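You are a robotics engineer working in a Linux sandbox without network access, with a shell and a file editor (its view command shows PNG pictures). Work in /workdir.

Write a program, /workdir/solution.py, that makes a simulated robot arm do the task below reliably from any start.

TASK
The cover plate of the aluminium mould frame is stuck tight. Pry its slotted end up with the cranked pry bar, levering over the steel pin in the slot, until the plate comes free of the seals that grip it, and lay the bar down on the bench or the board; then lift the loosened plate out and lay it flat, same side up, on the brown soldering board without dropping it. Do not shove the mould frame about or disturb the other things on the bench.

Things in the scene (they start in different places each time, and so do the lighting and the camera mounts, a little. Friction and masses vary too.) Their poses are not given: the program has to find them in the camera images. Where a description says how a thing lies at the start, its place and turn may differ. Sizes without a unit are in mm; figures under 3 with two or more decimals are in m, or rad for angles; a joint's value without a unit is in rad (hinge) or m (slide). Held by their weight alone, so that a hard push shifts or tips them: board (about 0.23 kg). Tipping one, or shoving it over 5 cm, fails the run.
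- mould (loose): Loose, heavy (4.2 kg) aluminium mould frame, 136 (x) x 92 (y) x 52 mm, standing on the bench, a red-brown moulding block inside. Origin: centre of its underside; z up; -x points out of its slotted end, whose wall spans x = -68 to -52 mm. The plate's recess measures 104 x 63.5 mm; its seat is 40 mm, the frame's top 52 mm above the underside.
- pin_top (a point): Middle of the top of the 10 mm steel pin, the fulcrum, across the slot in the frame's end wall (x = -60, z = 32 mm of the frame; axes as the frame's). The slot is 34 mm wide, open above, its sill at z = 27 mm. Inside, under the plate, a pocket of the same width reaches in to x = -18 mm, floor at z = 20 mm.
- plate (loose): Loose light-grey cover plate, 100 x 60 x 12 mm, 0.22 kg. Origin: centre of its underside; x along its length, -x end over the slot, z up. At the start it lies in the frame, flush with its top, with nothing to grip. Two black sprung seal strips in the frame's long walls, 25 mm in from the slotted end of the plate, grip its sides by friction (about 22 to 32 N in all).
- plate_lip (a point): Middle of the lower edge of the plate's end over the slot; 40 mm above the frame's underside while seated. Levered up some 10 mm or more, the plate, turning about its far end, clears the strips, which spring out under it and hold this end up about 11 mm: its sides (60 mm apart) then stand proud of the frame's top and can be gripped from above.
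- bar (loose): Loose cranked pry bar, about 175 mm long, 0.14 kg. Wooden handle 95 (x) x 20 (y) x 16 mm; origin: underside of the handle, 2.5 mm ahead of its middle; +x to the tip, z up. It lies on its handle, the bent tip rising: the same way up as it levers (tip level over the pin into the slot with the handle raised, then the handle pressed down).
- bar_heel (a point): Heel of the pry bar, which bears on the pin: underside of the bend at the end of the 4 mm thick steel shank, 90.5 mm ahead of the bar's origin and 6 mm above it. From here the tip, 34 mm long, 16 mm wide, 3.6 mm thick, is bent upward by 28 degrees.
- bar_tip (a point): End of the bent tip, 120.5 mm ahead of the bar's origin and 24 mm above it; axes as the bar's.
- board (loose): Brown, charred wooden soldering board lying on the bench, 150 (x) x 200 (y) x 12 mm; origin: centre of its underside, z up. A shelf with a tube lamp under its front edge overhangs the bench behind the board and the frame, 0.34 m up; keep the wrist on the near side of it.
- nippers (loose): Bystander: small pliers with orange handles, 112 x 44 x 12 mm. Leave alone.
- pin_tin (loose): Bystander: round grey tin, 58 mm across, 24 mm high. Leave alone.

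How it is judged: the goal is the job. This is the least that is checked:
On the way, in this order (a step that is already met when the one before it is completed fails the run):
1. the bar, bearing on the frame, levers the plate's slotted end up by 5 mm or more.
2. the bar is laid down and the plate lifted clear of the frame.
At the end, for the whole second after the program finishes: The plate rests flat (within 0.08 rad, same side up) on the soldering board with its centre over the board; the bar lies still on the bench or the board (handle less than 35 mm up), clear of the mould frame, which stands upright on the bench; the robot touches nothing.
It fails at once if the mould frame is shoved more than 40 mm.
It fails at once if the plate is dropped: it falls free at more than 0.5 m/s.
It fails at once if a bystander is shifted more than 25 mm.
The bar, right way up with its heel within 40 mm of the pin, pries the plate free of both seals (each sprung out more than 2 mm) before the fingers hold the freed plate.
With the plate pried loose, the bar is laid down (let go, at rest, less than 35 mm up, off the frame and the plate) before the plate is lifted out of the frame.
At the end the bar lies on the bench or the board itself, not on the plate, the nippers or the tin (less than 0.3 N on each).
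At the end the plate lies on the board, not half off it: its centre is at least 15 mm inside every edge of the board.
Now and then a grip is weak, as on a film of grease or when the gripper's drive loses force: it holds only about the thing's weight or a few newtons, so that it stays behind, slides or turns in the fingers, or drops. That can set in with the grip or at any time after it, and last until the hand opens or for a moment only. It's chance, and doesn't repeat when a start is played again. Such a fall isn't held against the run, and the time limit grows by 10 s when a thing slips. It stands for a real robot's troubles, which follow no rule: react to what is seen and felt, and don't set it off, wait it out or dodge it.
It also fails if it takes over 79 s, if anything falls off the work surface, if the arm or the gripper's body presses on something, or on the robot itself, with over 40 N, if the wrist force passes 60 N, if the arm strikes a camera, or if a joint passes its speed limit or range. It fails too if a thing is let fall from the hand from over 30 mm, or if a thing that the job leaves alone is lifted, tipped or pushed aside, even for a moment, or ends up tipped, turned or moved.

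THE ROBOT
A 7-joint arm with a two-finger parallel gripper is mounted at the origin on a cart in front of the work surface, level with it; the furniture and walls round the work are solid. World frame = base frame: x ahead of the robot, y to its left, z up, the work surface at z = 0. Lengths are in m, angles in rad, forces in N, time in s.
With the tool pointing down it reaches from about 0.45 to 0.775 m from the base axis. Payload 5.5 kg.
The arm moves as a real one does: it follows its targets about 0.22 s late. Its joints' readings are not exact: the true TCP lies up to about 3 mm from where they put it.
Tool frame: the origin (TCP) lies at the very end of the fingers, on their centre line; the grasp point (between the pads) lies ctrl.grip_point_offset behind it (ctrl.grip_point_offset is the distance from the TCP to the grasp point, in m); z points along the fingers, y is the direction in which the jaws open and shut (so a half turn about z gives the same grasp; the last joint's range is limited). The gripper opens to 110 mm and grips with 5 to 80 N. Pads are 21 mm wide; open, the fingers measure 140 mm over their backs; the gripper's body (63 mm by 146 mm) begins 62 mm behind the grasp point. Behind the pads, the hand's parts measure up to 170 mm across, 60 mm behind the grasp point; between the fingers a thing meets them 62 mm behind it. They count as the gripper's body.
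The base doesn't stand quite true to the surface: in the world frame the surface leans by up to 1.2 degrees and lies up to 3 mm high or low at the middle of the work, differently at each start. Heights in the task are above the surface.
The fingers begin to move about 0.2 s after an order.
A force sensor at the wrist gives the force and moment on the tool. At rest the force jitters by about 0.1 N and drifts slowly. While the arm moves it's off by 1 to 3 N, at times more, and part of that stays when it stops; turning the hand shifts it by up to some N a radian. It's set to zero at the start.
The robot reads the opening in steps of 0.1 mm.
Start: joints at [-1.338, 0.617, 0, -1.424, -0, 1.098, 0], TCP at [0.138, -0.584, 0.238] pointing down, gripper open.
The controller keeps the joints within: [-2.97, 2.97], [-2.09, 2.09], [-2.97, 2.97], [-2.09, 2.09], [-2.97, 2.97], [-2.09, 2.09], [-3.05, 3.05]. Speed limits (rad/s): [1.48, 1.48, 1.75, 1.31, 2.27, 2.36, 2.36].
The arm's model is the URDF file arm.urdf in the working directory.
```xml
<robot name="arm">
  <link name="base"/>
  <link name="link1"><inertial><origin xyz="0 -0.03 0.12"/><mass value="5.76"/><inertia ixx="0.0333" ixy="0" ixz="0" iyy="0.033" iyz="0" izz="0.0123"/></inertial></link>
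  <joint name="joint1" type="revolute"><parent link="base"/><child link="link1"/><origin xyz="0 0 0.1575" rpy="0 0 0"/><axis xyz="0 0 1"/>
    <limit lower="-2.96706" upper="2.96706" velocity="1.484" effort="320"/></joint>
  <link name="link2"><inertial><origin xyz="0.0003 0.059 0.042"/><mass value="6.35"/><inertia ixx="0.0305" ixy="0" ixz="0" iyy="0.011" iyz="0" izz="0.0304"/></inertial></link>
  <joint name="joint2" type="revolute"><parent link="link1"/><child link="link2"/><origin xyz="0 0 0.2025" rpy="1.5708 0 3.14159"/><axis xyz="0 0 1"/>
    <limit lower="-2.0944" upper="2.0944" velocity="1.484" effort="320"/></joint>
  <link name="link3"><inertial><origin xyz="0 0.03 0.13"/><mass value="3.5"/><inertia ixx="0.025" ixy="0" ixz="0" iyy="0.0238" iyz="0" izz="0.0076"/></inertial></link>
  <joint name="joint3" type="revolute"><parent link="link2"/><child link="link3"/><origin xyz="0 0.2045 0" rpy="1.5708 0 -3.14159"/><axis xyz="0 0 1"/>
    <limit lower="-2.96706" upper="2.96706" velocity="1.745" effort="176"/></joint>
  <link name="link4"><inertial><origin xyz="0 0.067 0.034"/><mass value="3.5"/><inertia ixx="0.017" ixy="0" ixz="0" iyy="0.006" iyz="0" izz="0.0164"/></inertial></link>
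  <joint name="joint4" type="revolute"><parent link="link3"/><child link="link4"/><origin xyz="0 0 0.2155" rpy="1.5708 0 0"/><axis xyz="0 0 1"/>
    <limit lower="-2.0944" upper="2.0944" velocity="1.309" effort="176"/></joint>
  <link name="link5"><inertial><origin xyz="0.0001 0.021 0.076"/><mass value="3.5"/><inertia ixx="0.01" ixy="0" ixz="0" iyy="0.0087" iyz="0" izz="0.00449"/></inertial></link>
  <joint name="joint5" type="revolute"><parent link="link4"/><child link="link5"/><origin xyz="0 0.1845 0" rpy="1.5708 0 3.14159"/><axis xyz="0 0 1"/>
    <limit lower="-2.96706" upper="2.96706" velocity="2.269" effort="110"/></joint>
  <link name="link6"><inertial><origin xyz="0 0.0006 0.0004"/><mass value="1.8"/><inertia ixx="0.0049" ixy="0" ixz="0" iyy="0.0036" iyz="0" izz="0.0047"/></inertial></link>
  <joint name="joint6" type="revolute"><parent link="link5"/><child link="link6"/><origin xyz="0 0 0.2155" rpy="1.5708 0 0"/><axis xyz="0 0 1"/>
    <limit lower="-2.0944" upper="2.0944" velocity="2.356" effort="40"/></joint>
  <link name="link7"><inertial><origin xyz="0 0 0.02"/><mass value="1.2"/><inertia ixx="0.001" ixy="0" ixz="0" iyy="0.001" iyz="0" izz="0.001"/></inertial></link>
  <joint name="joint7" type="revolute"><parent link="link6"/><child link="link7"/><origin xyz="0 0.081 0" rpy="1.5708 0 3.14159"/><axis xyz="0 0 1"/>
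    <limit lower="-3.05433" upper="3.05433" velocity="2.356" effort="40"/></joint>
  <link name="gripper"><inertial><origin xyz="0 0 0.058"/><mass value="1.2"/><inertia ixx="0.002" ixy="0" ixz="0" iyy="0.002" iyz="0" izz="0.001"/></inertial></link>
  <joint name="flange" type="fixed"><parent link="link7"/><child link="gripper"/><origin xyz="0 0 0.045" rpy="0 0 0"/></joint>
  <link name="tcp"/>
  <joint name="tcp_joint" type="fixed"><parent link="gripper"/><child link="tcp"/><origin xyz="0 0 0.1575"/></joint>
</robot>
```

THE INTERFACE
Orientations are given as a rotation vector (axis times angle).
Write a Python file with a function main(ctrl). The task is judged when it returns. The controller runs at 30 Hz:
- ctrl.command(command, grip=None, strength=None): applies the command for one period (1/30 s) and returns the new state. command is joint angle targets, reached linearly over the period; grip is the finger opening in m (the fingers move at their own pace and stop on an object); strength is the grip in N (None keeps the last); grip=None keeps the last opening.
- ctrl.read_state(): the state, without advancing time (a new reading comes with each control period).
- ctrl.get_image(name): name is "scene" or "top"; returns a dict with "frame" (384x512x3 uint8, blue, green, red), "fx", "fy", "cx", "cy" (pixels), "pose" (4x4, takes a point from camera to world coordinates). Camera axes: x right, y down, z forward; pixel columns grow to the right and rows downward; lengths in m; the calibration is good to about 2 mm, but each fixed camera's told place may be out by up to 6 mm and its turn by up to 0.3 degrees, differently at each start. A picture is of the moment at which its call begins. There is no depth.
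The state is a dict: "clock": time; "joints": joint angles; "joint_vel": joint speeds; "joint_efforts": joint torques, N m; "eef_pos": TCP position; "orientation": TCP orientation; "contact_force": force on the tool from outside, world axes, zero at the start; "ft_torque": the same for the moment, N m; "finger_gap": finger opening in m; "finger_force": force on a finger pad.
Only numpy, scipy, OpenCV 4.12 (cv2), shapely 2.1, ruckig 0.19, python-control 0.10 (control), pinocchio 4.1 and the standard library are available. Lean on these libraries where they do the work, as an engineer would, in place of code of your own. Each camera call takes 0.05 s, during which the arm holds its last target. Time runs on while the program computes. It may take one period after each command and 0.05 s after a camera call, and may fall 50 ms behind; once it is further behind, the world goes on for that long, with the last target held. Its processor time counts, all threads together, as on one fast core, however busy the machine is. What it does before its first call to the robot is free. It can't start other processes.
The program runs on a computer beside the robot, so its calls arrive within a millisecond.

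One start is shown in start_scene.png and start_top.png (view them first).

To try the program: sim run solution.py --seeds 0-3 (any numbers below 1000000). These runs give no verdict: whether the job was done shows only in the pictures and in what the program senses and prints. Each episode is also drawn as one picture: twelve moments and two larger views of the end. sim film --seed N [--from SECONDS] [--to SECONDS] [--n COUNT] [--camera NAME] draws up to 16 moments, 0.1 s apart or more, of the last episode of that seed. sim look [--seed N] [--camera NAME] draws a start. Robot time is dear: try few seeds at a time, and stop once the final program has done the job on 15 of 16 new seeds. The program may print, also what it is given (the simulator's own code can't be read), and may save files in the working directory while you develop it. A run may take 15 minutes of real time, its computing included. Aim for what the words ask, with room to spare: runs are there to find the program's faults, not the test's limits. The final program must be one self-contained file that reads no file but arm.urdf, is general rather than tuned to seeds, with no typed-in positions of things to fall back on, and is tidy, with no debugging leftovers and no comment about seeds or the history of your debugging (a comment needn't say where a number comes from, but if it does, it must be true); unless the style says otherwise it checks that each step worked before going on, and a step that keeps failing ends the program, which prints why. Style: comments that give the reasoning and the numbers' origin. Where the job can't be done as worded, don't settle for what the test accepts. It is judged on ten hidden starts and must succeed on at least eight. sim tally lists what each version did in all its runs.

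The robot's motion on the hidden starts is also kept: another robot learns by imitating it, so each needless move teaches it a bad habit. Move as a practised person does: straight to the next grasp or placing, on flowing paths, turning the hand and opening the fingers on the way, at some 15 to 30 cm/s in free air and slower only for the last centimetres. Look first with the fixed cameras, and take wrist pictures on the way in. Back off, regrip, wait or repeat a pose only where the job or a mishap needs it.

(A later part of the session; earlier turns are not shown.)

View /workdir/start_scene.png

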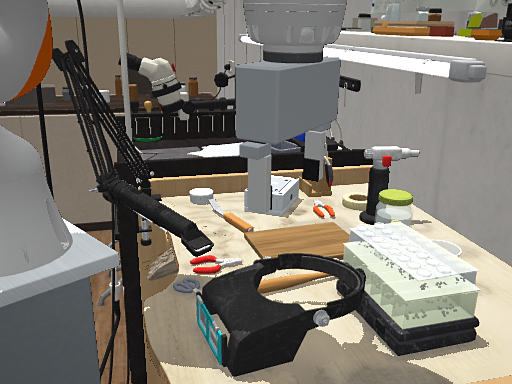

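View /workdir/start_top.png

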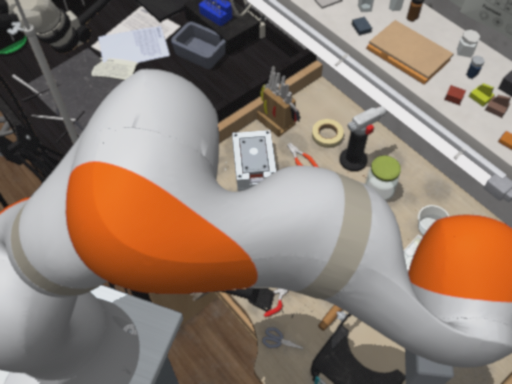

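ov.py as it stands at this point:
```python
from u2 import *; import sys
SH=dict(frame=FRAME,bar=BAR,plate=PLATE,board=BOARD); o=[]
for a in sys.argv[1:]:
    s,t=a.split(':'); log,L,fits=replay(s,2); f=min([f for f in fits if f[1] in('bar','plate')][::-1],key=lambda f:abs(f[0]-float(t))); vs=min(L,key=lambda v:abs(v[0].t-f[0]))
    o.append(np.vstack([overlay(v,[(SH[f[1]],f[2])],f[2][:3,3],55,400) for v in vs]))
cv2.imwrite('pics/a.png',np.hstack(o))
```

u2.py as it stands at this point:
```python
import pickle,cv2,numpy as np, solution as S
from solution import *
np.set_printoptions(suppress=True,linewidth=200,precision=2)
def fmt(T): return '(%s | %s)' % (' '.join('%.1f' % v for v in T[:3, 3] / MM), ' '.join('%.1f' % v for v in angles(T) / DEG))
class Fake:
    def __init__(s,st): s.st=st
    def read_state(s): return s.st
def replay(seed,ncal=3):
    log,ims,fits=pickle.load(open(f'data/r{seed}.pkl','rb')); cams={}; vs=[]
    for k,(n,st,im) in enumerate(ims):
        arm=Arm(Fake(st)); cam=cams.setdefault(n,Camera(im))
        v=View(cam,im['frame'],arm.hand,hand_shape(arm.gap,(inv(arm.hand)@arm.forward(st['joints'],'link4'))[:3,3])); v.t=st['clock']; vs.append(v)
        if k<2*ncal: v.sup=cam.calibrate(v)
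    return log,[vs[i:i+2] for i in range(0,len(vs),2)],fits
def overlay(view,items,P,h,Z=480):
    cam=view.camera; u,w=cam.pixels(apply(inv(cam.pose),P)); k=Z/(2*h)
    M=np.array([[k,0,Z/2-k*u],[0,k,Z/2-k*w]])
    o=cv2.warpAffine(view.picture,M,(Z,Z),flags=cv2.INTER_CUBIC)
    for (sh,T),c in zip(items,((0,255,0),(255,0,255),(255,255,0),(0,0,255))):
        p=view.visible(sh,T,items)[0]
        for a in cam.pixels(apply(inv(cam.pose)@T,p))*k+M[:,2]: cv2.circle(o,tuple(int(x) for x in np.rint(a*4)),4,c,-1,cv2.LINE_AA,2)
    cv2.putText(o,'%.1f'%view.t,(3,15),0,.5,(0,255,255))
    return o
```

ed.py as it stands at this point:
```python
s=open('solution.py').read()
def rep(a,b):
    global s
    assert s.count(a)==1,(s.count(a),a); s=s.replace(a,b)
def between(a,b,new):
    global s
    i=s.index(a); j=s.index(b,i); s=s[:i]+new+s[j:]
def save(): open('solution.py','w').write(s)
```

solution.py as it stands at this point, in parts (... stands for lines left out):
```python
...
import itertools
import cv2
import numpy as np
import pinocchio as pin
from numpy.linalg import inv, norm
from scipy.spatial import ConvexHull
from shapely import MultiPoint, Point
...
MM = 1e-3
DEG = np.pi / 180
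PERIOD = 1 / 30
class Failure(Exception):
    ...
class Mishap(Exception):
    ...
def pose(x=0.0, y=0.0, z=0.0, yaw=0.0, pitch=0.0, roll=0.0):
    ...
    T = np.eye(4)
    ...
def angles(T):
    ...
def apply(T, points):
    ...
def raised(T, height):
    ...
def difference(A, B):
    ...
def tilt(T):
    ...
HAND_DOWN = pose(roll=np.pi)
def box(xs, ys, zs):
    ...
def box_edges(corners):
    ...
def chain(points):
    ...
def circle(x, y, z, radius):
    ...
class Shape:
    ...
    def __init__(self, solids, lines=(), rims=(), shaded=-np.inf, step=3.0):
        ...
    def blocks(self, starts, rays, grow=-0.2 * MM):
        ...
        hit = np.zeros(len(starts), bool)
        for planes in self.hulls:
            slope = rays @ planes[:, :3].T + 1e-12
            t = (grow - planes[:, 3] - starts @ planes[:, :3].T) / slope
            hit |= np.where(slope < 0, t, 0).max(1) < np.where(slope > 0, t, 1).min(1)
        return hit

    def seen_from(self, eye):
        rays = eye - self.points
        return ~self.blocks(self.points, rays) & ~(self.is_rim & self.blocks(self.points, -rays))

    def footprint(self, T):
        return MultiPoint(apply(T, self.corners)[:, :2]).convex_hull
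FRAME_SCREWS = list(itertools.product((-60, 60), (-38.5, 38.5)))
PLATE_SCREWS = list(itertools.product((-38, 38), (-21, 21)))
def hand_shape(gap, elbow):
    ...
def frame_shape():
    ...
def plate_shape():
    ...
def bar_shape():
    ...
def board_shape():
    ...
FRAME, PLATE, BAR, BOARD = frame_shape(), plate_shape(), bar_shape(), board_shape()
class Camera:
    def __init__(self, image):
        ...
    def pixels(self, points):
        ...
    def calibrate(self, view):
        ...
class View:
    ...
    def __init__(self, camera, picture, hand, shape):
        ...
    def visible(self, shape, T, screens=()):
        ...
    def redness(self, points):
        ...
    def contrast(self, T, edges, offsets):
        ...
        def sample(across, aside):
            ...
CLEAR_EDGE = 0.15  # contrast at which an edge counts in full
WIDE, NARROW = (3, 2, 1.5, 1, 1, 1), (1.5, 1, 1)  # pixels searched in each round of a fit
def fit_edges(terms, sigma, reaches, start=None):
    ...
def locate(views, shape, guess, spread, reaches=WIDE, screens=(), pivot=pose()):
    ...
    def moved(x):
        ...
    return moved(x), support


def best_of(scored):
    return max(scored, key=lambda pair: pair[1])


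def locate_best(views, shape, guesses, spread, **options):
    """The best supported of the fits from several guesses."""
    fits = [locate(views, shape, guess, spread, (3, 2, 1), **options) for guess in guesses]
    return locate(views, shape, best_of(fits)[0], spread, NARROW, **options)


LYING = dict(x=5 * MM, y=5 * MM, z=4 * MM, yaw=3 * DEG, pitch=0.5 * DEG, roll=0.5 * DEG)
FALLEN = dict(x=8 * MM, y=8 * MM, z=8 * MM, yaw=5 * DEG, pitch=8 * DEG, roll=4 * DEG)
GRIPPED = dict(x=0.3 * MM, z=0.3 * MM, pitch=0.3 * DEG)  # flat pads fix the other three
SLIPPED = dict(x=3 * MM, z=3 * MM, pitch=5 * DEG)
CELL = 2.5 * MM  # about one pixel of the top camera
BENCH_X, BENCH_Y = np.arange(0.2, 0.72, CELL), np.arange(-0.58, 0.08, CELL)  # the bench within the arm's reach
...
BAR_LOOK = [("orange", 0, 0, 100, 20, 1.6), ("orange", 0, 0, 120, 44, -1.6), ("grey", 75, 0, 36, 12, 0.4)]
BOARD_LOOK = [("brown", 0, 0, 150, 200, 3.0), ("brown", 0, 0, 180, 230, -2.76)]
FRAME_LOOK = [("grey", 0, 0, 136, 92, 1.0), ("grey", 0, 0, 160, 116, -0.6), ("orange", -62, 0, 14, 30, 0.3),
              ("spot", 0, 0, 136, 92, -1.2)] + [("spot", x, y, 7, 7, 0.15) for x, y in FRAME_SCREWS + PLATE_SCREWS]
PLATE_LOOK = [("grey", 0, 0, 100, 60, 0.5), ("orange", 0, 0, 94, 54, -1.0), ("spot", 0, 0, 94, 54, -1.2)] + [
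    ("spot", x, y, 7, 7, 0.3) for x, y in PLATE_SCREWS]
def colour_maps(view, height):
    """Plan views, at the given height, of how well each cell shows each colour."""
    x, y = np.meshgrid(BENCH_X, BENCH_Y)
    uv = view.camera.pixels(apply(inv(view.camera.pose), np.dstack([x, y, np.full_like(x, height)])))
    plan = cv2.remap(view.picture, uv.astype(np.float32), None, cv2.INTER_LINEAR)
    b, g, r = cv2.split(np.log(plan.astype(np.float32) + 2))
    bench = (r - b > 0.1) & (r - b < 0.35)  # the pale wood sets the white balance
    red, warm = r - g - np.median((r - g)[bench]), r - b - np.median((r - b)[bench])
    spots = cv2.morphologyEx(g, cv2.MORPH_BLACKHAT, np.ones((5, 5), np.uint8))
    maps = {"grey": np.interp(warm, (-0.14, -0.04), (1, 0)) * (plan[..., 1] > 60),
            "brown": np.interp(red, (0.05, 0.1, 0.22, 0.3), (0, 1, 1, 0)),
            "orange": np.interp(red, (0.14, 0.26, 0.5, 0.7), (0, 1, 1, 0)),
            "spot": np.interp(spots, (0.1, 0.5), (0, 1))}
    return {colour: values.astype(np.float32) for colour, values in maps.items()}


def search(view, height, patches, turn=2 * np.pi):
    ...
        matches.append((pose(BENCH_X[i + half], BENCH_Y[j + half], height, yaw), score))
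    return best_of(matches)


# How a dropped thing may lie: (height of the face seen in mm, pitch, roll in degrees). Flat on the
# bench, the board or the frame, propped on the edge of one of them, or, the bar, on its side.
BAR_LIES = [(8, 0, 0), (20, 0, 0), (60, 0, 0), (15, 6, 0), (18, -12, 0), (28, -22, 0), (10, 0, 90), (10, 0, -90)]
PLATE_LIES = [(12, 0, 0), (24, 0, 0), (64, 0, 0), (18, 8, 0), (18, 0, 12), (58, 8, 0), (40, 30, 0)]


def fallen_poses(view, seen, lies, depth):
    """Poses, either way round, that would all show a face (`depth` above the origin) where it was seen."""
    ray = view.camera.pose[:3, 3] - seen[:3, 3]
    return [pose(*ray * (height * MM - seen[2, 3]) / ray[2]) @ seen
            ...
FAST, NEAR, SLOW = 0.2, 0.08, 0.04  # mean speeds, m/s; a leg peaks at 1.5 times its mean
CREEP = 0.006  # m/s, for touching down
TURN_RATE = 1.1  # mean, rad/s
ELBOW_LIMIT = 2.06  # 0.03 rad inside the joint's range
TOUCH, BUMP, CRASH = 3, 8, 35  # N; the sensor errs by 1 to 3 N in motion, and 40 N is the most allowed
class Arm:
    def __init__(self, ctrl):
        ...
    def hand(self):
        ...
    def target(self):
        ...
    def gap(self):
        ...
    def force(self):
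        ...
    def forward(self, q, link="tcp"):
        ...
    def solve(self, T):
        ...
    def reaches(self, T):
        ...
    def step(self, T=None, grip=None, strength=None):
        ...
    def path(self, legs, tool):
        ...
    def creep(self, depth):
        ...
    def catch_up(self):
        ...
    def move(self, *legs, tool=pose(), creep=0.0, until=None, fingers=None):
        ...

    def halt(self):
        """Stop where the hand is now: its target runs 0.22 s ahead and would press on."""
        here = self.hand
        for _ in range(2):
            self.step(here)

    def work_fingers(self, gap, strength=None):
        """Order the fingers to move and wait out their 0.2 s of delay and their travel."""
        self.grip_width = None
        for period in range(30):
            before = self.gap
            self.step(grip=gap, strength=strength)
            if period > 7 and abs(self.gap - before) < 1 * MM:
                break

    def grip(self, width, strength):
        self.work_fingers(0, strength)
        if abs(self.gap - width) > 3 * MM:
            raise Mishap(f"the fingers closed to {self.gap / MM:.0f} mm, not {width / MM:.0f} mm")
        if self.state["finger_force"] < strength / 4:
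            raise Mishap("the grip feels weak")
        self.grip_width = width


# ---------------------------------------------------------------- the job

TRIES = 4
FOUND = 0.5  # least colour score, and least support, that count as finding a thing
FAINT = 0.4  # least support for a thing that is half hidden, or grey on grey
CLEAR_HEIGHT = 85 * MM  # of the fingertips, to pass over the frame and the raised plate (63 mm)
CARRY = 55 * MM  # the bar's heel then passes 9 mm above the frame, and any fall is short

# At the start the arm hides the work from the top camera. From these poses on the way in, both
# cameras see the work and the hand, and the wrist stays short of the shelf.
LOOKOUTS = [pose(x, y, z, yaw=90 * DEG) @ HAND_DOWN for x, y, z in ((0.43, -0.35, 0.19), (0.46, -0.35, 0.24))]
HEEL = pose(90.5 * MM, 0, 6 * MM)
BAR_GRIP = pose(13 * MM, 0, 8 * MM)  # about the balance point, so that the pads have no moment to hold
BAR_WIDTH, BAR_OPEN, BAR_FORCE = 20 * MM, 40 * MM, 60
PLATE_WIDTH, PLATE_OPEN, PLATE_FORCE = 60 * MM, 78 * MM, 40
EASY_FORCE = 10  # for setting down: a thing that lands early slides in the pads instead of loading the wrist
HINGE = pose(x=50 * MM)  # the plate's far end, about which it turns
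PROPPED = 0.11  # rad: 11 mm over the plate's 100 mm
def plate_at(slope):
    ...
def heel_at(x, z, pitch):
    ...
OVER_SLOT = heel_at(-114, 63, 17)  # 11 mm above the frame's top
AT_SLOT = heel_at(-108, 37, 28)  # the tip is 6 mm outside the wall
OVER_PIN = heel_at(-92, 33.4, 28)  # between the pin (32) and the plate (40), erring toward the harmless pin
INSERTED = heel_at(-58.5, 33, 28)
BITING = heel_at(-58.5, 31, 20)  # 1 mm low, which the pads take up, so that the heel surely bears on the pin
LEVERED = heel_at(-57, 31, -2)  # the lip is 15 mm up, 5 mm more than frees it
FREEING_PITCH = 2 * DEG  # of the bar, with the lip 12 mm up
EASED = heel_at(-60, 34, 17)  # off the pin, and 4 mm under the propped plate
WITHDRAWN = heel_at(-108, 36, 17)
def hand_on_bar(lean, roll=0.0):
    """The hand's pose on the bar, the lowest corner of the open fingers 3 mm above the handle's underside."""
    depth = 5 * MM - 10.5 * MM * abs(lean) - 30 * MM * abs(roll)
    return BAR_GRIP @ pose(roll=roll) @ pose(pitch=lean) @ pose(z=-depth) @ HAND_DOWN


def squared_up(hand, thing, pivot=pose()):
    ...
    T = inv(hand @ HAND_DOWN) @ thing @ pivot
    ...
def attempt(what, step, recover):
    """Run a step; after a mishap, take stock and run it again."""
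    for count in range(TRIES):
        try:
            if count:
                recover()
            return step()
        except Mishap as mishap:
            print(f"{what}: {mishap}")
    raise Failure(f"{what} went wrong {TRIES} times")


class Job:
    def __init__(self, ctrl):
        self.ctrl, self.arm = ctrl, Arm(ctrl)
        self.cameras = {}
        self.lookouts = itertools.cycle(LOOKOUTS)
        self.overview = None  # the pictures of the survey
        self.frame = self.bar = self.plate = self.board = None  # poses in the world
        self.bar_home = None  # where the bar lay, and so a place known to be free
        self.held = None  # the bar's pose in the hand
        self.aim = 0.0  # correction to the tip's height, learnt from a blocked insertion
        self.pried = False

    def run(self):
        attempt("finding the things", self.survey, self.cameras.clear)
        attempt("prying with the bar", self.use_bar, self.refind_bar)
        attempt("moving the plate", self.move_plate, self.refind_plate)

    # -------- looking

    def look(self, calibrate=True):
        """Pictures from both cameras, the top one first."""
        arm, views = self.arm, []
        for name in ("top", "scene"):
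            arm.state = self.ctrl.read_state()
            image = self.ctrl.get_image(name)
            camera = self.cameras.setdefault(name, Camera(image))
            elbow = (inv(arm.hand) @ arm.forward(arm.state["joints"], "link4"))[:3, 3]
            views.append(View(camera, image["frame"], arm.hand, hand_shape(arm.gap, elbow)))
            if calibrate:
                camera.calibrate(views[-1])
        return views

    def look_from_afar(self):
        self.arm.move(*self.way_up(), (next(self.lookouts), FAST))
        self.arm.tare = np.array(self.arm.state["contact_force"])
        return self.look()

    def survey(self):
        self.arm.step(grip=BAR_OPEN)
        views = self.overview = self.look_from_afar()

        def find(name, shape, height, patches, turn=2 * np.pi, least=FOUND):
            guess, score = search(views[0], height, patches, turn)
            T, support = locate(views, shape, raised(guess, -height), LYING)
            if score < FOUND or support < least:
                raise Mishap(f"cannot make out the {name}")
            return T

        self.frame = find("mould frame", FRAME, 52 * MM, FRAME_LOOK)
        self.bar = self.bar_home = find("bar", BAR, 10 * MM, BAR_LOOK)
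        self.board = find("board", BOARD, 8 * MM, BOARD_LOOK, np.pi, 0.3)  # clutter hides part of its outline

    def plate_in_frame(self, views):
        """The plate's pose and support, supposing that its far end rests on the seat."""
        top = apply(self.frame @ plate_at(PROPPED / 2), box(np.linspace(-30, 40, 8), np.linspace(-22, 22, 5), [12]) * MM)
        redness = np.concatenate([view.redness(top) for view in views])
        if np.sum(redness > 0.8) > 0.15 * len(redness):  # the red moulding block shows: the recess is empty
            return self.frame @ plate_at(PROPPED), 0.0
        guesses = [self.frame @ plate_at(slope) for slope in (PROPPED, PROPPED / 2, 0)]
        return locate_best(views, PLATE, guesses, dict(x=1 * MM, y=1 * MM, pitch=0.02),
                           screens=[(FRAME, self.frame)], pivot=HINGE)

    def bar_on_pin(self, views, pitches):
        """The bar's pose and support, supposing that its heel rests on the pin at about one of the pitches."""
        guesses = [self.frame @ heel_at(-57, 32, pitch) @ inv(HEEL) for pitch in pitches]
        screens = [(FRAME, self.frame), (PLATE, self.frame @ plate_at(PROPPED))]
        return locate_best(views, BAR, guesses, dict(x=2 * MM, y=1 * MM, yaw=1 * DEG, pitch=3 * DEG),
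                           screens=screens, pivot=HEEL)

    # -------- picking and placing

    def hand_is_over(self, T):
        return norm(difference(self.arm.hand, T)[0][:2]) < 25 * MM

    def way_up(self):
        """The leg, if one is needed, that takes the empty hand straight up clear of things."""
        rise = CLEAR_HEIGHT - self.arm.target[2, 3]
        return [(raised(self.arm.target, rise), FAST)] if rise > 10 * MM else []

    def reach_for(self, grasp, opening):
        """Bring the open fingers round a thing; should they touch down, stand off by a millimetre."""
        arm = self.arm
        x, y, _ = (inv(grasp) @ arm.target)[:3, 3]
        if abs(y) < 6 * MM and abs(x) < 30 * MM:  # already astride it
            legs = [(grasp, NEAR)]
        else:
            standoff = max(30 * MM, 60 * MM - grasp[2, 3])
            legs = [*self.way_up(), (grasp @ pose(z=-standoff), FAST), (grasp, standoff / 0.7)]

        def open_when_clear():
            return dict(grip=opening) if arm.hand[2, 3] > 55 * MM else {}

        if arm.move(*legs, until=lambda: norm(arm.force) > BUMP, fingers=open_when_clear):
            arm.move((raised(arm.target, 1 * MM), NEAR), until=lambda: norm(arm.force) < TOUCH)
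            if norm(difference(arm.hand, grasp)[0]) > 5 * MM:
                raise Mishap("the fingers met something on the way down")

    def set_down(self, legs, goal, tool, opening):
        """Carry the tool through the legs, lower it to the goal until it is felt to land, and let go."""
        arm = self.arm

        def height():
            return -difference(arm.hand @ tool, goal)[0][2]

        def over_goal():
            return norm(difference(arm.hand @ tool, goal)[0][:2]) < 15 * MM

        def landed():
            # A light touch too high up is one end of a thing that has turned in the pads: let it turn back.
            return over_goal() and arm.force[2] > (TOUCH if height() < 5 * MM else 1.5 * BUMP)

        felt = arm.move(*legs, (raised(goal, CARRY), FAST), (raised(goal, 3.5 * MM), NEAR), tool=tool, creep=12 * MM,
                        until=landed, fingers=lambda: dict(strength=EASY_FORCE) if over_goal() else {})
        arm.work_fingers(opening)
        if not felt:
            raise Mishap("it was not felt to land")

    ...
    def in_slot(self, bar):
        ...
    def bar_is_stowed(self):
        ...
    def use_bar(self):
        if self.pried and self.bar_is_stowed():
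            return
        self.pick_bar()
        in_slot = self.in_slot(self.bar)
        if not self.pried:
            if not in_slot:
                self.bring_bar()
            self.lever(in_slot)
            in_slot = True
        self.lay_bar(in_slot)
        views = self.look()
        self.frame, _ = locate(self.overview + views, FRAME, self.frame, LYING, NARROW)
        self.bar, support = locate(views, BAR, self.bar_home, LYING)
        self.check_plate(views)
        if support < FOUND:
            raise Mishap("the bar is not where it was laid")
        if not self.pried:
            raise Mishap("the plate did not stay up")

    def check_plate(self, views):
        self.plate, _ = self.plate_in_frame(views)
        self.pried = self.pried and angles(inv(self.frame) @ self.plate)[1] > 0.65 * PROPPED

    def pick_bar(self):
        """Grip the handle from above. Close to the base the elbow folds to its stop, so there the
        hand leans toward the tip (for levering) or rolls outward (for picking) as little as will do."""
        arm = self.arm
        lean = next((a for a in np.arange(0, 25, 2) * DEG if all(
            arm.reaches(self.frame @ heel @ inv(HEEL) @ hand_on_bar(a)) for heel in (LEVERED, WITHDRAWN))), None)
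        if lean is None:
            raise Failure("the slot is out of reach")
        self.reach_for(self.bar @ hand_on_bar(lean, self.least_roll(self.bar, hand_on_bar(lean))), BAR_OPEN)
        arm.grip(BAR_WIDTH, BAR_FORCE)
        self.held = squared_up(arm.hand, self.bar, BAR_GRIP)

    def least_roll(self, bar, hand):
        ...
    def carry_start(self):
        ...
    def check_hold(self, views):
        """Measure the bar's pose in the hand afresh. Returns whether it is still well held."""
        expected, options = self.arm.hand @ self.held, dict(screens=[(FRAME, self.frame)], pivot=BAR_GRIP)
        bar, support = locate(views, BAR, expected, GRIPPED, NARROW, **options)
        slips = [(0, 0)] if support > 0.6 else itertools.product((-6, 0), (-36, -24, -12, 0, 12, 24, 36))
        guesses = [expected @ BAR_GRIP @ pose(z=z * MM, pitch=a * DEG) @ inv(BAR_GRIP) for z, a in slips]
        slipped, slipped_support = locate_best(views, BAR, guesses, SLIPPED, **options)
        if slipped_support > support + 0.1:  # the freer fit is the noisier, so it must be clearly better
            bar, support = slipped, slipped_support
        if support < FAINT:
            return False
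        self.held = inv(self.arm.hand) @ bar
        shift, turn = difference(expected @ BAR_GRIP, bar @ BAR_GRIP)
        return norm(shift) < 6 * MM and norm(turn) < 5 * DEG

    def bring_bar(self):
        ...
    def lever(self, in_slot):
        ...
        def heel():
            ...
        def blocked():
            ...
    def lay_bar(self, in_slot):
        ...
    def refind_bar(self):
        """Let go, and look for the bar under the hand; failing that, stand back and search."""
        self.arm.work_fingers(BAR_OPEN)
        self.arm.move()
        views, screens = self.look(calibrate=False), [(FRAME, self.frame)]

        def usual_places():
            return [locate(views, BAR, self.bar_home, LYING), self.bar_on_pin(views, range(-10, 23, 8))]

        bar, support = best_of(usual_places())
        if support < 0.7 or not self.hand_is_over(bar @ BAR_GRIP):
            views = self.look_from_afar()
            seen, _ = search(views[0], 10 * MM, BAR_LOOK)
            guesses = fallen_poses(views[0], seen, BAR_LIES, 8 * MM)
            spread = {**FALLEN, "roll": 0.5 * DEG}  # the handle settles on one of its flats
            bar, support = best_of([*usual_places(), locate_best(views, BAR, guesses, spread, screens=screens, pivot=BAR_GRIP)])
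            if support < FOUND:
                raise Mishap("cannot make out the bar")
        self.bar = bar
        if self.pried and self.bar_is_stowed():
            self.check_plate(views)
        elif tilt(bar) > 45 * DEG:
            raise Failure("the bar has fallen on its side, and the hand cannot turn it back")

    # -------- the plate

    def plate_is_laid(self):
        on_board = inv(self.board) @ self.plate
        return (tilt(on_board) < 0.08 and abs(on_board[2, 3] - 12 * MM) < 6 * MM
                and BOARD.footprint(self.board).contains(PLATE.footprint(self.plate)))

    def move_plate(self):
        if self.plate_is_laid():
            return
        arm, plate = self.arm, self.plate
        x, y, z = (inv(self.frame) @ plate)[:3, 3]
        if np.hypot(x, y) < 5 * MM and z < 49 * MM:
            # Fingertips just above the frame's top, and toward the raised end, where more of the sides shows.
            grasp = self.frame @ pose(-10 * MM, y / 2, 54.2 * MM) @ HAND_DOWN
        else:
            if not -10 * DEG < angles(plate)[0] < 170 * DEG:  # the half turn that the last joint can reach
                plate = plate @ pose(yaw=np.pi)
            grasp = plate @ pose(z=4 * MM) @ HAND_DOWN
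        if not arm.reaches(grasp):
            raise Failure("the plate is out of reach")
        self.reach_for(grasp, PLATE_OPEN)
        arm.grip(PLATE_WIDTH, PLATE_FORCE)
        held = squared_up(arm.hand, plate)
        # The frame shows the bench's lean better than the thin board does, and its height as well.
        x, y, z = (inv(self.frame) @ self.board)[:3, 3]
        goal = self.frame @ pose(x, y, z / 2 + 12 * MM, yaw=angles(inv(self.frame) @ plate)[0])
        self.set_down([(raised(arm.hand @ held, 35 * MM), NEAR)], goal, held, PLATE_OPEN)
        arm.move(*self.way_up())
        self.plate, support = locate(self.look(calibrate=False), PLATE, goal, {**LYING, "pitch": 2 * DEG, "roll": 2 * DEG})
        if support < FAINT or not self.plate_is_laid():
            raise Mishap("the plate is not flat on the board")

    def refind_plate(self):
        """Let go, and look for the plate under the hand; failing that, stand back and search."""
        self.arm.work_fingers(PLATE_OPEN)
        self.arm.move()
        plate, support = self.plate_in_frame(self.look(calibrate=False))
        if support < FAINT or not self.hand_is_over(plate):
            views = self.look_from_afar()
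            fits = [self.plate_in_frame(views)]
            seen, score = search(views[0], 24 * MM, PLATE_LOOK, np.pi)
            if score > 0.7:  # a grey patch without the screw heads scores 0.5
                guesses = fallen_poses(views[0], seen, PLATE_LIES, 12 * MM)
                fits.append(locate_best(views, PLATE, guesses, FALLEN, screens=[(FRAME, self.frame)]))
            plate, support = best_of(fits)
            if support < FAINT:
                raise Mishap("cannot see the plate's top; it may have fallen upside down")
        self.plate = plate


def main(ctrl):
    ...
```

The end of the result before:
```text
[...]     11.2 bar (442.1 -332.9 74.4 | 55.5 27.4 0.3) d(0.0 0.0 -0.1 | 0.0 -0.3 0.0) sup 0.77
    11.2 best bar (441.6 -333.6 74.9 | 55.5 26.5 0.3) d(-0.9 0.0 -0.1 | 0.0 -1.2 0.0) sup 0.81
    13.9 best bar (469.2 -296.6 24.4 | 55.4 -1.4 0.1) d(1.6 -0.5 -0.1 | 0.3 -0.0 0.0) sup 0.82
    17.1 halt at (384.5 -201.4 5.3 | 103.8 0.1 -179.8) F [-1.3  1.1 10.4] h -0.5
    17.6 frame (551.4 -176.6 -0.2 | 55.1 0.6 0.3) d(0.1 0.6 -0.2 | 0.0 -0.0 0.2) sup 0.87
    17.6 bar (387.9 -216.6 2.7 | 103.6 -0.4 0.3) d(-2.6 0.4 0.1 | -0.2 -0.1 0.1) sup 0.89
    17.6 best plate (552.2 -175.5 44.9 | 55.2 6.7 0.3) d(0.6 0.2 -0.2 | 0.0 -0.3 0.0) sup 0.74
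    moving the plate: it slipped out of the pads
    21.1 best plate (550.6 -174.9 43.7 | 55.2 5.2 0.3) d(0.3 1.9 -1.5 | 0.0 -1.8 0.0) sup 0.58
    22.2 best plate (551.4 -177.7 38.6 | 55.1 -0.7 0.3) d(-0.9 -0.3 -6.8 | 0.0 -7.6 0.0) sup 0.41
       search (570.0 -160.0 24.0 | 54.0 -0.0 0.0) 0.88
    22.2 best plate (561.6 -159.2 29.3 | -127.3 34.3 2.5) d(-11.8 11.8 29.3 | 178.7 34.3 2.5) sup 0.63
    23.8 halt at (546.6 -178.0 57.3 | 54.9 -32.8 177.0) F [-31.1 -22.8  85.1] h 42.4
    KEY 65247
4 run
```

```bash
cd /workdir; for s in 0 4 5 6; do cp data/r$s.pkl data/rm$s.pkl; done; python3 ov.py 0:19.9 5:19.1 5:22.6 6:21.1 6:22.2; sim film --seed 5 --from 18.6 --to 20.8 --n 8 --camera top; python3 - <<'E'
from u2 import *
log,L,f=replay(5)
for q,g,s in log:
    if 18.6<s['clock']<20.2: print('%.2f'%s['clock'],s['eef_pos']*1e3,s['contact_force'],s['ft_torque'],g,'%.1f %.1f'%(s['finger_gap']*1e3,s['finger_force']))
E
```

View /workdir/pics/a.png

```text
picture: /workdir/pics/part_1_5.png
18.61 [ 374.79 -150.3     2.08] [ 0.35 -0.07 -1.04] [-0.02 -0.13  0.01] 0 19.9 10.0
18.64 [ 374.79 -150.3     1.86] [ 0.11 -0.04 -1.23] [-0.01 -0.13  0.01] 0 19.9 10.0
18.68 [ 374.79 -150.3     1.65] [ 0.03 -0.09 -1.13] [-0.03 -0.12  0.01] 0 19.9 10.0
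18.71 [ 374.79 -150.29    1.44] [ 0.4   0.02 -1.15] [-0.02 -0.13  0.01] 0 19.9 10.0
18.74 [ 374.79 -150.29    1.23] [ 0.22 -0.19 -0.76] [-0.01 -0.13  0.01] 0 19.9 10.2
18.77 [ 374.8  -150.3     1.04] [-0.37 -0.08  5.82] [ 0.07 -0.02  0.03] 0 19.9 13.3
18.81 [ 374.81 -150.3     0.9 ] [-2.38  0.57 18.24] [0.27 0.32 0.04] 0 19.9 18.0
18.84 [ 374.81 -150.31    0.82] [-3.93  1.25 27.75] [0.46 0.59 0.05] 0 19.9 21.6
18.88 [ 374.82 -150.31    0.83] [-4.05  1.24 25.7 ] [0.45 0.6  0.05] 0.04 19.9 20.9
18.91 [ 374.81 -150.31    0.87] [-3.44  1.13 20.93] [0.39 0.5  0.05] 0.04 19.9 19.3
18.94 [ 374.79 -150.3     0.91] [-2.85  0.96 16.86] [0.33 0.44 0.05] 0.04 19.9 17.9
18.98 [ 374.79 -150.3     0.94] [-2.44  0.66 13.56] [0.28 0.34 0.04] 0.04 19.9 16.7
19.01 [ 374.79 -150.3     0.97] [-2.13  0.57 10.94] [0.23 0.27 0.03] 0.04 19.9 15.7
19.04 [ 374.79 -150.29    0.99] [-1.68  0.46  9.12] [0.19 0.19 0.02] 0.04 19.9 14.9
19.07 [ 374.21 -150.2     0.99] [-20.01   0.9   25.59] [0.16 3.51 0.03] 0.04 23.4 13.0
19.11 [ 373.6  -150.14    1.02] [-18.1    0.94  28.01] [0.28 3.3  0.03] 0.04 24.5 14.1
19.14 [ 373.44 -150.12    1.05] [-17.96   1.12  26.77] [0.3  3.29 0.03] 0.04 24.9 13.3
19.27 [ 373.34 -150.11    1.09] [-18.2    1.04  25.1 ] [0.28 3.34 0.02] 0.04 25.2 12.4
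19.31 [ 373.33 -150.1     1.11] [-17.97   0.86  22.64] [0.23 3.38 0.02] 0.04 25.2 11.3
19.34 [ 373.25 -150.09    1.2 ] [-18.2    0.82  19.73] [0.23 3.47 0.03] 0.04 26.6 9.8
19.38 [ 373.05 -150.08    1.26] [-18.14   0.91  19.85] [0.19 3.44 0.03] 0.04 27.9 9.9
19.41 [ 372.84 -150.07    1.27] [-18.21   0.34  21.91] [0.13 3.39 0.02] 0.04 28.4 10.8
19.44 [ 372.66 -150.06    1.27] [-17.93   0.03  23.63] [0.09 3.33 0.03] 0.04 28.6 11.7
19.48 [ 372.53 -150.04    1.27] [-17.64   0.06  24.94] [0.1  3.29 0.03] 0.04 28.9 12.3
19.51 [ 372.41 -150.03    1.28] [-17.79   0.    25.06] [0.09 3.28 0.03] 0.04 29.2 12.5
19.54 [ 372.3  -150.02    1.3 ] [-17.53  -0.05  24.89] [0.08 3.28 0.03] 0.04 29.4 12.3
19.57 [ 372.2  -150.      1.33] [-17.61  -0.06  23.81] [0.07 3.32 0.03] 0.04 29.6 11.7
19.61 [ 372.09 -149.99    1.37] [-17.82  -0.17  21.87] [0.04 3.36 0.04] 0.04 29.8 10.8
19.64 [ 371.99 -149.98    1.41] [-17.89  -0.13  19.79] [0.   3.42 0.03] 0.04 30.1 9.7
19.68 [ 371.9  -149.95    1.46] [-17.69   0.6   19.99] [0.16 3.36 0.04] 0.04 31.4 9.9
19.71 [ 371.85 -149.92    1.54] [-17.73   0.81  19.93] [0.2  3.34 0.04] 0.04 33.3 9.9
19.74 [ 371.82 -149.91    1.62] [-17.67   0.8   20.29] [0.22 3.36 0.04] 0.04 35.6 9.8
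19.77 [ 371.87 -149.91    1.71] [-12.62   0.81  16.44] [0.19 2.4  0.04] 0.04 37.6 8.1
19.81 [ 372.22 -149.96    1.79] [-7.52  0.45  9.73] [0.12 1.4  0.04] 0.04 38.8 4.8
19.84 [ 372.63 -150.02    1.86] [-3.94 -0.01  5.09] [0.05 0.67 0.03] 0.078 39.4 2.5
19.88 [ 372.94 -150.07    1.91] [-1.84  0.13  2.48] [0.02 0.26 0.03] 0.078 39.7 1.2
19.91 [ 373.14 -150.09    1.96] [-0.45 -0.31  1.26] [-0.02  0.05  0.03] 0.078 39.8 0.6
19.94 [ 373.25 -150.1     1.99] [-0.03 -0.55  0.66] [-0.04 -0.04  0.02] 0.078 39.9 0.3
19.98 [ 373.3  -150.11    2.01] [-0.03 -0.44  0.4 ] [-0.03 -0.07  0.02] 0.078 39.9 0.2
20.01 [ 373.32 -150.11    2.03] [-0.05 -0.62  0.24] [-0.03 -0.09  0.03] 0.078 39.9 0.1
20.04 [ 373.31 -150.1     2.05] [-1.95 -0.39  3.41] [0.02 0.33 0.03] 0.078 44.8 1.6
20.07 [ 372.83 -150.02    2.08] [-21.5    1.    28.36] [ 0.25  3.18 -0.  ] 0.078 52.4 14.3
20.11 [ 372.25 -149.96    2.13] [-18.31   1.21  29.37] [0.32 2.85 0.02] 0.078 53.7 14.6
20.14 [ 372.11 -149.95    2.17] [-17.7    1.57  27.74] [0.34 2.87 0.01] 0.078 54.0 13.9
20.18 [ 372.07 -149.94    2.18] [-17.55   1.58  27.38] [0.33 2.88 0.01] 0.078 54.1 13.6
```

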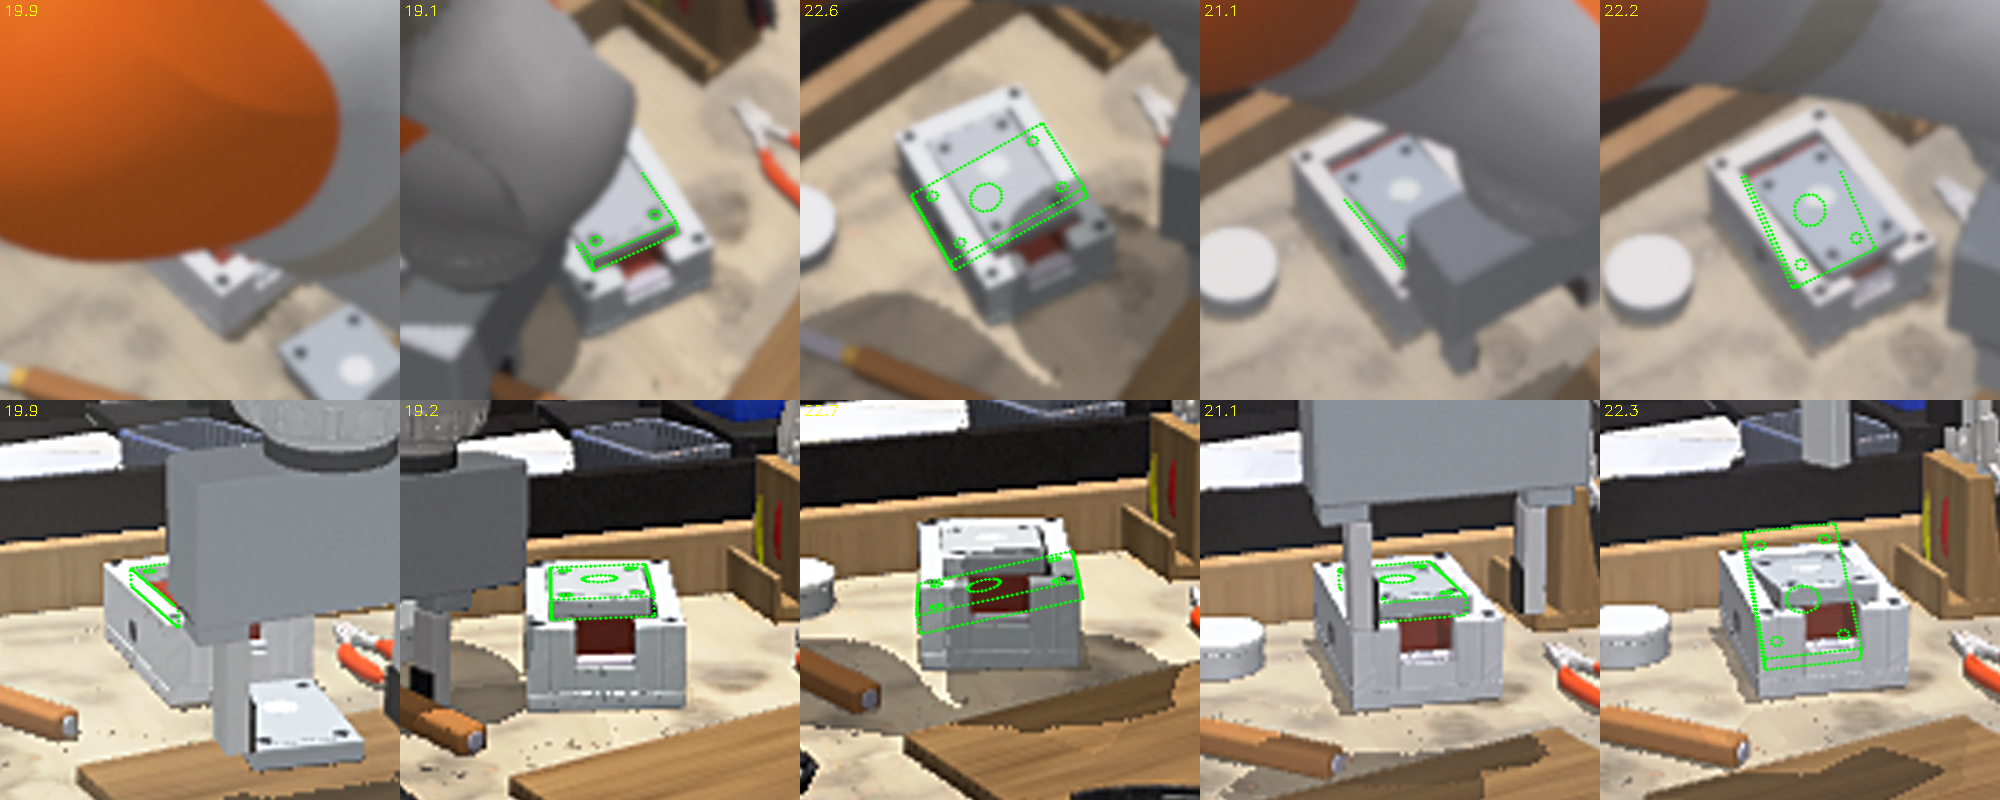

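```bash
cd /workdir; python3 - <<'E'
from ed import *
rep('''    spots = cv2.morphologyEx(g, cv2.MORPH_BLACKHAT, np.ones((5, 5), np.uint8))
''','''    # A spot is darker than its surroundings in every direction; a seam or a shadow's edge is not.
    spots = np.min([cv2.morphologyEx(g, cv2.MORPH_BLACKHAT, line.astype(np.uint8))
                    for line in (np.ones((1, 7)), np.ones((7, 1)), np.eye(5), np.eye(5)[::-1])], axis=0)
''')
rep("np.interp(spots, (0.1, 0.5), (0, 1))","np.interp(spots, (0.08, 0.35), (0, 1))")
rep('''    def seen_from(''','''    def contains(self, points, depth):
        """Whether any of the points lies deeper than `depth` in one of the solids."""
        return any((points @ planes[:, :3].T + planes[:, 3] < -depth).all(1).any() for planes in self.hulls)

    def seen_from(''')
between("def locate_best(","\n\nLYING",'''def locate_best(views, shape, guesses, spread, possible=lambda T: True, **options):
    """The best supported of the possible fits from several guesses."""
    fits = [locate(views, shape, guess, spread, (3, 2, 1), **options) for guess in guesses if possible(guess)]
    fits = [fit for fit in fits if possible(fit[0])]
    return locate(views, shape, best_of(fits)[0], spread, NARROW, **options) if fits else (guesses[0], 0.0)
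''')
rep("(58, 8, 0), (40, 30, 0)]","(58, 8, 0), (58, 0, 12), (36, 30, 0)]")
rep('''    # -------- picking and placing
''','''    def find_fallen(self, views, shape, guesses, spread, **options):
        def outside_frame(T):
            return not FRAME.contains(apply(inv(self.frame) @ T, shape.points), 4 * MM)

        return locate_best(views, shape, guesses, spread, outside_frame, screens=[(FRAME, self.frame)], **options)

    # -------- picking and placing
''')
between("    def reach_for(","    def set_down",'''    def reach_for(self, grasp, opening):
        """Bring the open fingers round a thing; should they touch down, stand off again."""
        arm = self.arm
        x, y, _ = (inv(grasp) @ arm.target)[:3, 3]
        # What lies round a thing that has fallen is not known, so there the last centimetre is felt for.
        creep = 10 * MM if self.wary else 0.0
        if abs(y) < 6 * MM and abs(x) < 30 * MM:  # already astride it
            legs = [(raised(grasp, creep), NEAR)]
        else:
            standoff = max(30 * MM, 60 * MM - grasp[2, 3])
            legs = [*self.way_up(), (raised(grasp, standoff), FAST), (raised(grasp, creep), standoff / 0.7)]

        def touched():
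            return self.hand_is_over(grasp) and arm.force[2] > 2 * TOUCH

        def open_when_clear():
            return dict(grip=opening) if arm.hand[2, 3] > 55 * MM else {}

        if arm.move(*legs, creep=creep, until=touched, fingers=open_when_clear):
            arm.step(raised(arm.target, 1 * MM))
        self.wary = False

''')
rep("        self.pried = False\n\n","        self.pried = False\n        self.wary = False  # the next thing to be gripped has fallen\n\n")
between("    def work_fingers","        if abs(self.gap - width)",'''    def await_fingers(self, periods):
        """Wait out the fingers' delay, then their travel."""
        for period in range(30):
            before = self.gap
            self.step()
            if period >= periods and abs(self.gap - before) < 1 * MM:
                break

    def release(self, opening):
        """Open, easing up as the fingers part so that their tips cannot drag."""
        self.grip_width = None
        for _ in range(4):
            self.step(grip=opening)
        self.step(raised(self.target, 2 * MM))
        self.await_fingers(2)

    def grip(self, width, strength):
        self.step(grip=0, strength=strength)
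        self.await_fingers(7)
''')
rep("        arm.work_fingers(opening)","        arm.release(opening)")
rep("open fingers 3 mm above","open fingers 4 mm above"); rep("depth = 5 * MM - 10.5","depth = 4 * MM - 10.5")
rep("support + 0.1:","support + 0.15:")
between('''        self.arm.work_fingers(BAR_OPEN)''','''            if support < FOUND:
                raise Mishap("cannot make out the bar")''','''        self.arm.release(BAR_OPEN)
        self.arm.move()
        views = self.look(calibrate=False)
        bar, support = self.bar_on_pin(views, range(-10, 23, 8))
        if support < SURE or not self.hand_is_over(bar @ BAR_GRIP):
            bar, support = locate(views, BAR, self.bar_home, LYING)
        if support < SURE:
            views, self.wary = self.look_from_afar(), True
            seen, _ = search(views[0], 10 * MM, BAR_LOOK)
            spread = {**FALLEN, "roll": 0.5 * DEG}  # the handle settles on one of its flats
            fallen = self.find_fallen(views, BAR, fallen_poses(views[0], seen, BAR_LIES, 8 * MM), spread, pivot=BAR_GRIP)
            bar, support = best_of([fallen, self.bar_on_pin(views, range(-10, 23, 8))])
''')
rep("FAINT = 0.4 ","SURE = 0.7  # support that needs no second look\nFAINT = 0.4 ")
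between("        arm, plate = self.arm, self.plate\n","        arm.grip(PLATE_WIDTH",'''        if not -10 * DEG < angles(self.plate)[0] < 170 * DEG:  # the half turn that the last joint can reach
            self.plate = self.plate @ pose(yaw=np.pi)
        arm, plate = self.arm, self.plate
        self.reach_for(self.plate_grasp(), PLATE_OPEN)
''')
rep('''    def move_plate(self):''','''    def plate_grasp(self):
        """From above, as near the plate's middle as gives the pads 4 mm of its sides while the
        fingertips stay 2.2 mm (twice the usual error) above what lies under them."""
        plate = inv(self.frame) @ self.plate
        floors = [(FRAME.footprint(pose()), 52 * MM), (BOARD.footprint(inv(self.frame) @ self.board), 12 * MM)]
        for shift in (0, -10, 10, -20, 20, -30, 30):
            sides = apply(plate, box([shift], (-30, 30), [12]) * MM)
            place = pose(*sides.mean(0)[:2], yaw=angles(plate)[0])
            swept = MultiPoint(apply(place, box((-12, 12), (-55, 55), [0]) * MM)[:, :2]).convex_hull
            lowest = max([0] + [top for outline, top in floors if outline.intersects(swept)]) + 2.2 * MM
            edge = sides[:, 2].min()
            grasp = self.frame @ raised(place, max(lowest, edge - 9 * MM)) @ HAND_DOWN
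            if edge - lowest > 4 * MM and self.arm.reaches(grasp):
                return grasp
        raise Mishap("the plate lies where it cannot be gripped")

    def move_plate(self):''')
between("    def plate_in_frame","        top = apply(self.frame",'''    def plate_in_frame(self, views):
        """The plate's pose if it is propped on the seals, and the support for that."""
''')
rep('''        return locate_best(views, PLATE, guesses, dict(x=1 * MM, y=1 * MM, pitch=0.02),
                           screens=[(FRAME, self.frame)], pivot=HINGE)
''','''        plate, support = locate_best(views, PLATE, guesses, dict(x=0.5 * MM, y=0.5 * MM, pitch=0.02),
                                     screens=[(FRAME, self.frame)], pivot=HINGE)
        return guesses[0], support if angles(inv(self.frame) @ plate)[1] > 0.65 * PROPPED else 0.0
''')
between("        self.plate, _ = self.plate_in_frame","\n    def pick_bar",'''        self.plate, support = self.plate_in_frame(views)
        self.pried = self.pried and support > 0
''')
between('''        self.arm.work_fingers(PLATE_OPEN)''','''            plate, support = best_of(fits)''','''        lost_over_seat = self.hand_is_over(self.frame)
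        self.arm.release(PLATE_OPEN)
        self.arm.move()
        plate, support = self.plate_in_frame(self.look(calibrate=False))
        if support < FAINT or not lost_over_seat:
            views, self.wary = self.look_from_afar(), True
            fits = [self.plate_in_frame(views)]
            seen, score = search(views[0], 36 * MM, PLATE_LOOK, np.pi)
            if score > 0.75:  # a grey patch without the screw heads scores 0.5
                fits.append(self.find_fallen(views, PLATE, fallen_poses(views[0], seen, PLATE_LIES, 12 * MM), FALLEN))
''')
save()
E
cat > t9.py <<'E'
from u2 import *
o=[]
for s,t in (('m0',21.4),('m4',24),('m5',22.6),('m6',22.2),('k1',17.7),('k3',21.8),('k3',13.3)):
    log,L,fits=replay(s,2); vs=min(L,key=lambda v:abs(v[0].t-t)); j=Job(Fake(log[0][2])); j.frame=[f[2] for f in fits if f[1]=='frame'][-1]
    seen,sc=search(vs[0],.036,PLATE_LOOK,np.pi); P,su=j.find_fallen(vs,PLATE,fallen_poses(vs[0],seen,PLATE_LIES,.012),FALLEN)
    print(s,'inframe %.2f search %.2f'%(j.plate_in_frame(vs)[1],sc),fmt(inv(j.frame)@P),'%.2f'%su,'frame search %.2f'%search(L[0][0],.052,FRAME_LOOK)[1])
    if s in('m5','m6','k1'):o.append(np.vstack([overlay(v,[(PLATE,P)],P[:3,3],45,400) for v in vs]))
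log,L,fits=replay('k2',1);vs=L[-1];j.frame=fits[0][2];seen,sc=search(vs[0],.01,BAR_LOOK);P,su=j.find_fallen(vs,BAR,fallen_poses(vs[0],seen,BAR_LIES,.008),FALLEN);print(fmt(P),su,sc)
log,L,fits=replay('m0',2)
for k in (4,5):P=fits[k][2];o.append(np.vstack([overlay(v,[(BAR,P)],apply(P,[.03,0,0]),35,400) for v in L[1]]))
cv2.imwrite('pics/a.png',np.hstack(o))
E
python3 t9.py
```

View /workdir/pics/a.png

```text
m0 inframe 0.00 search 0.87 (-157.8 7.5 11.6 | -6.0 0.2 0.5) 0.79 frame search 0.91
m4 inframe 0.74 search 0.88 (1.3 2.1 47.1 | 0.9 2.3 2.0) 0.66 frame search 1.11
m5 inframe 0.57 search 0.88 (-5.4 -0.1 48.6 | 179.4 -3.5 5.4) 0.49 frame search 0.87
m6 inframe 0.00 search 0.71 (-19.2 5.6 53.5 | 3.5 2.3 1.3) 0.53 frame search 0.86
k1 inframe 0.58 search 0.84 (-2.9 0.9 49.7 | -0.2 2.4 -1.4) 0.55 frame search 0.85
k3 inframe 0.00 search 0.50 (-63.0 -150.2 27.8 | -41.2 27.1 -6.2) 0.44 frame search 0.92
k3 inframe 0.00 search 0.84 (-3.6 1.3 48.8 | 3.6 3.3 0.6) 0.54 frame search 0.92
(300.3 -232.9 7.3 | 15.5 -0.3 -85.2) 0.7536086440086365 0.877311646938324
```

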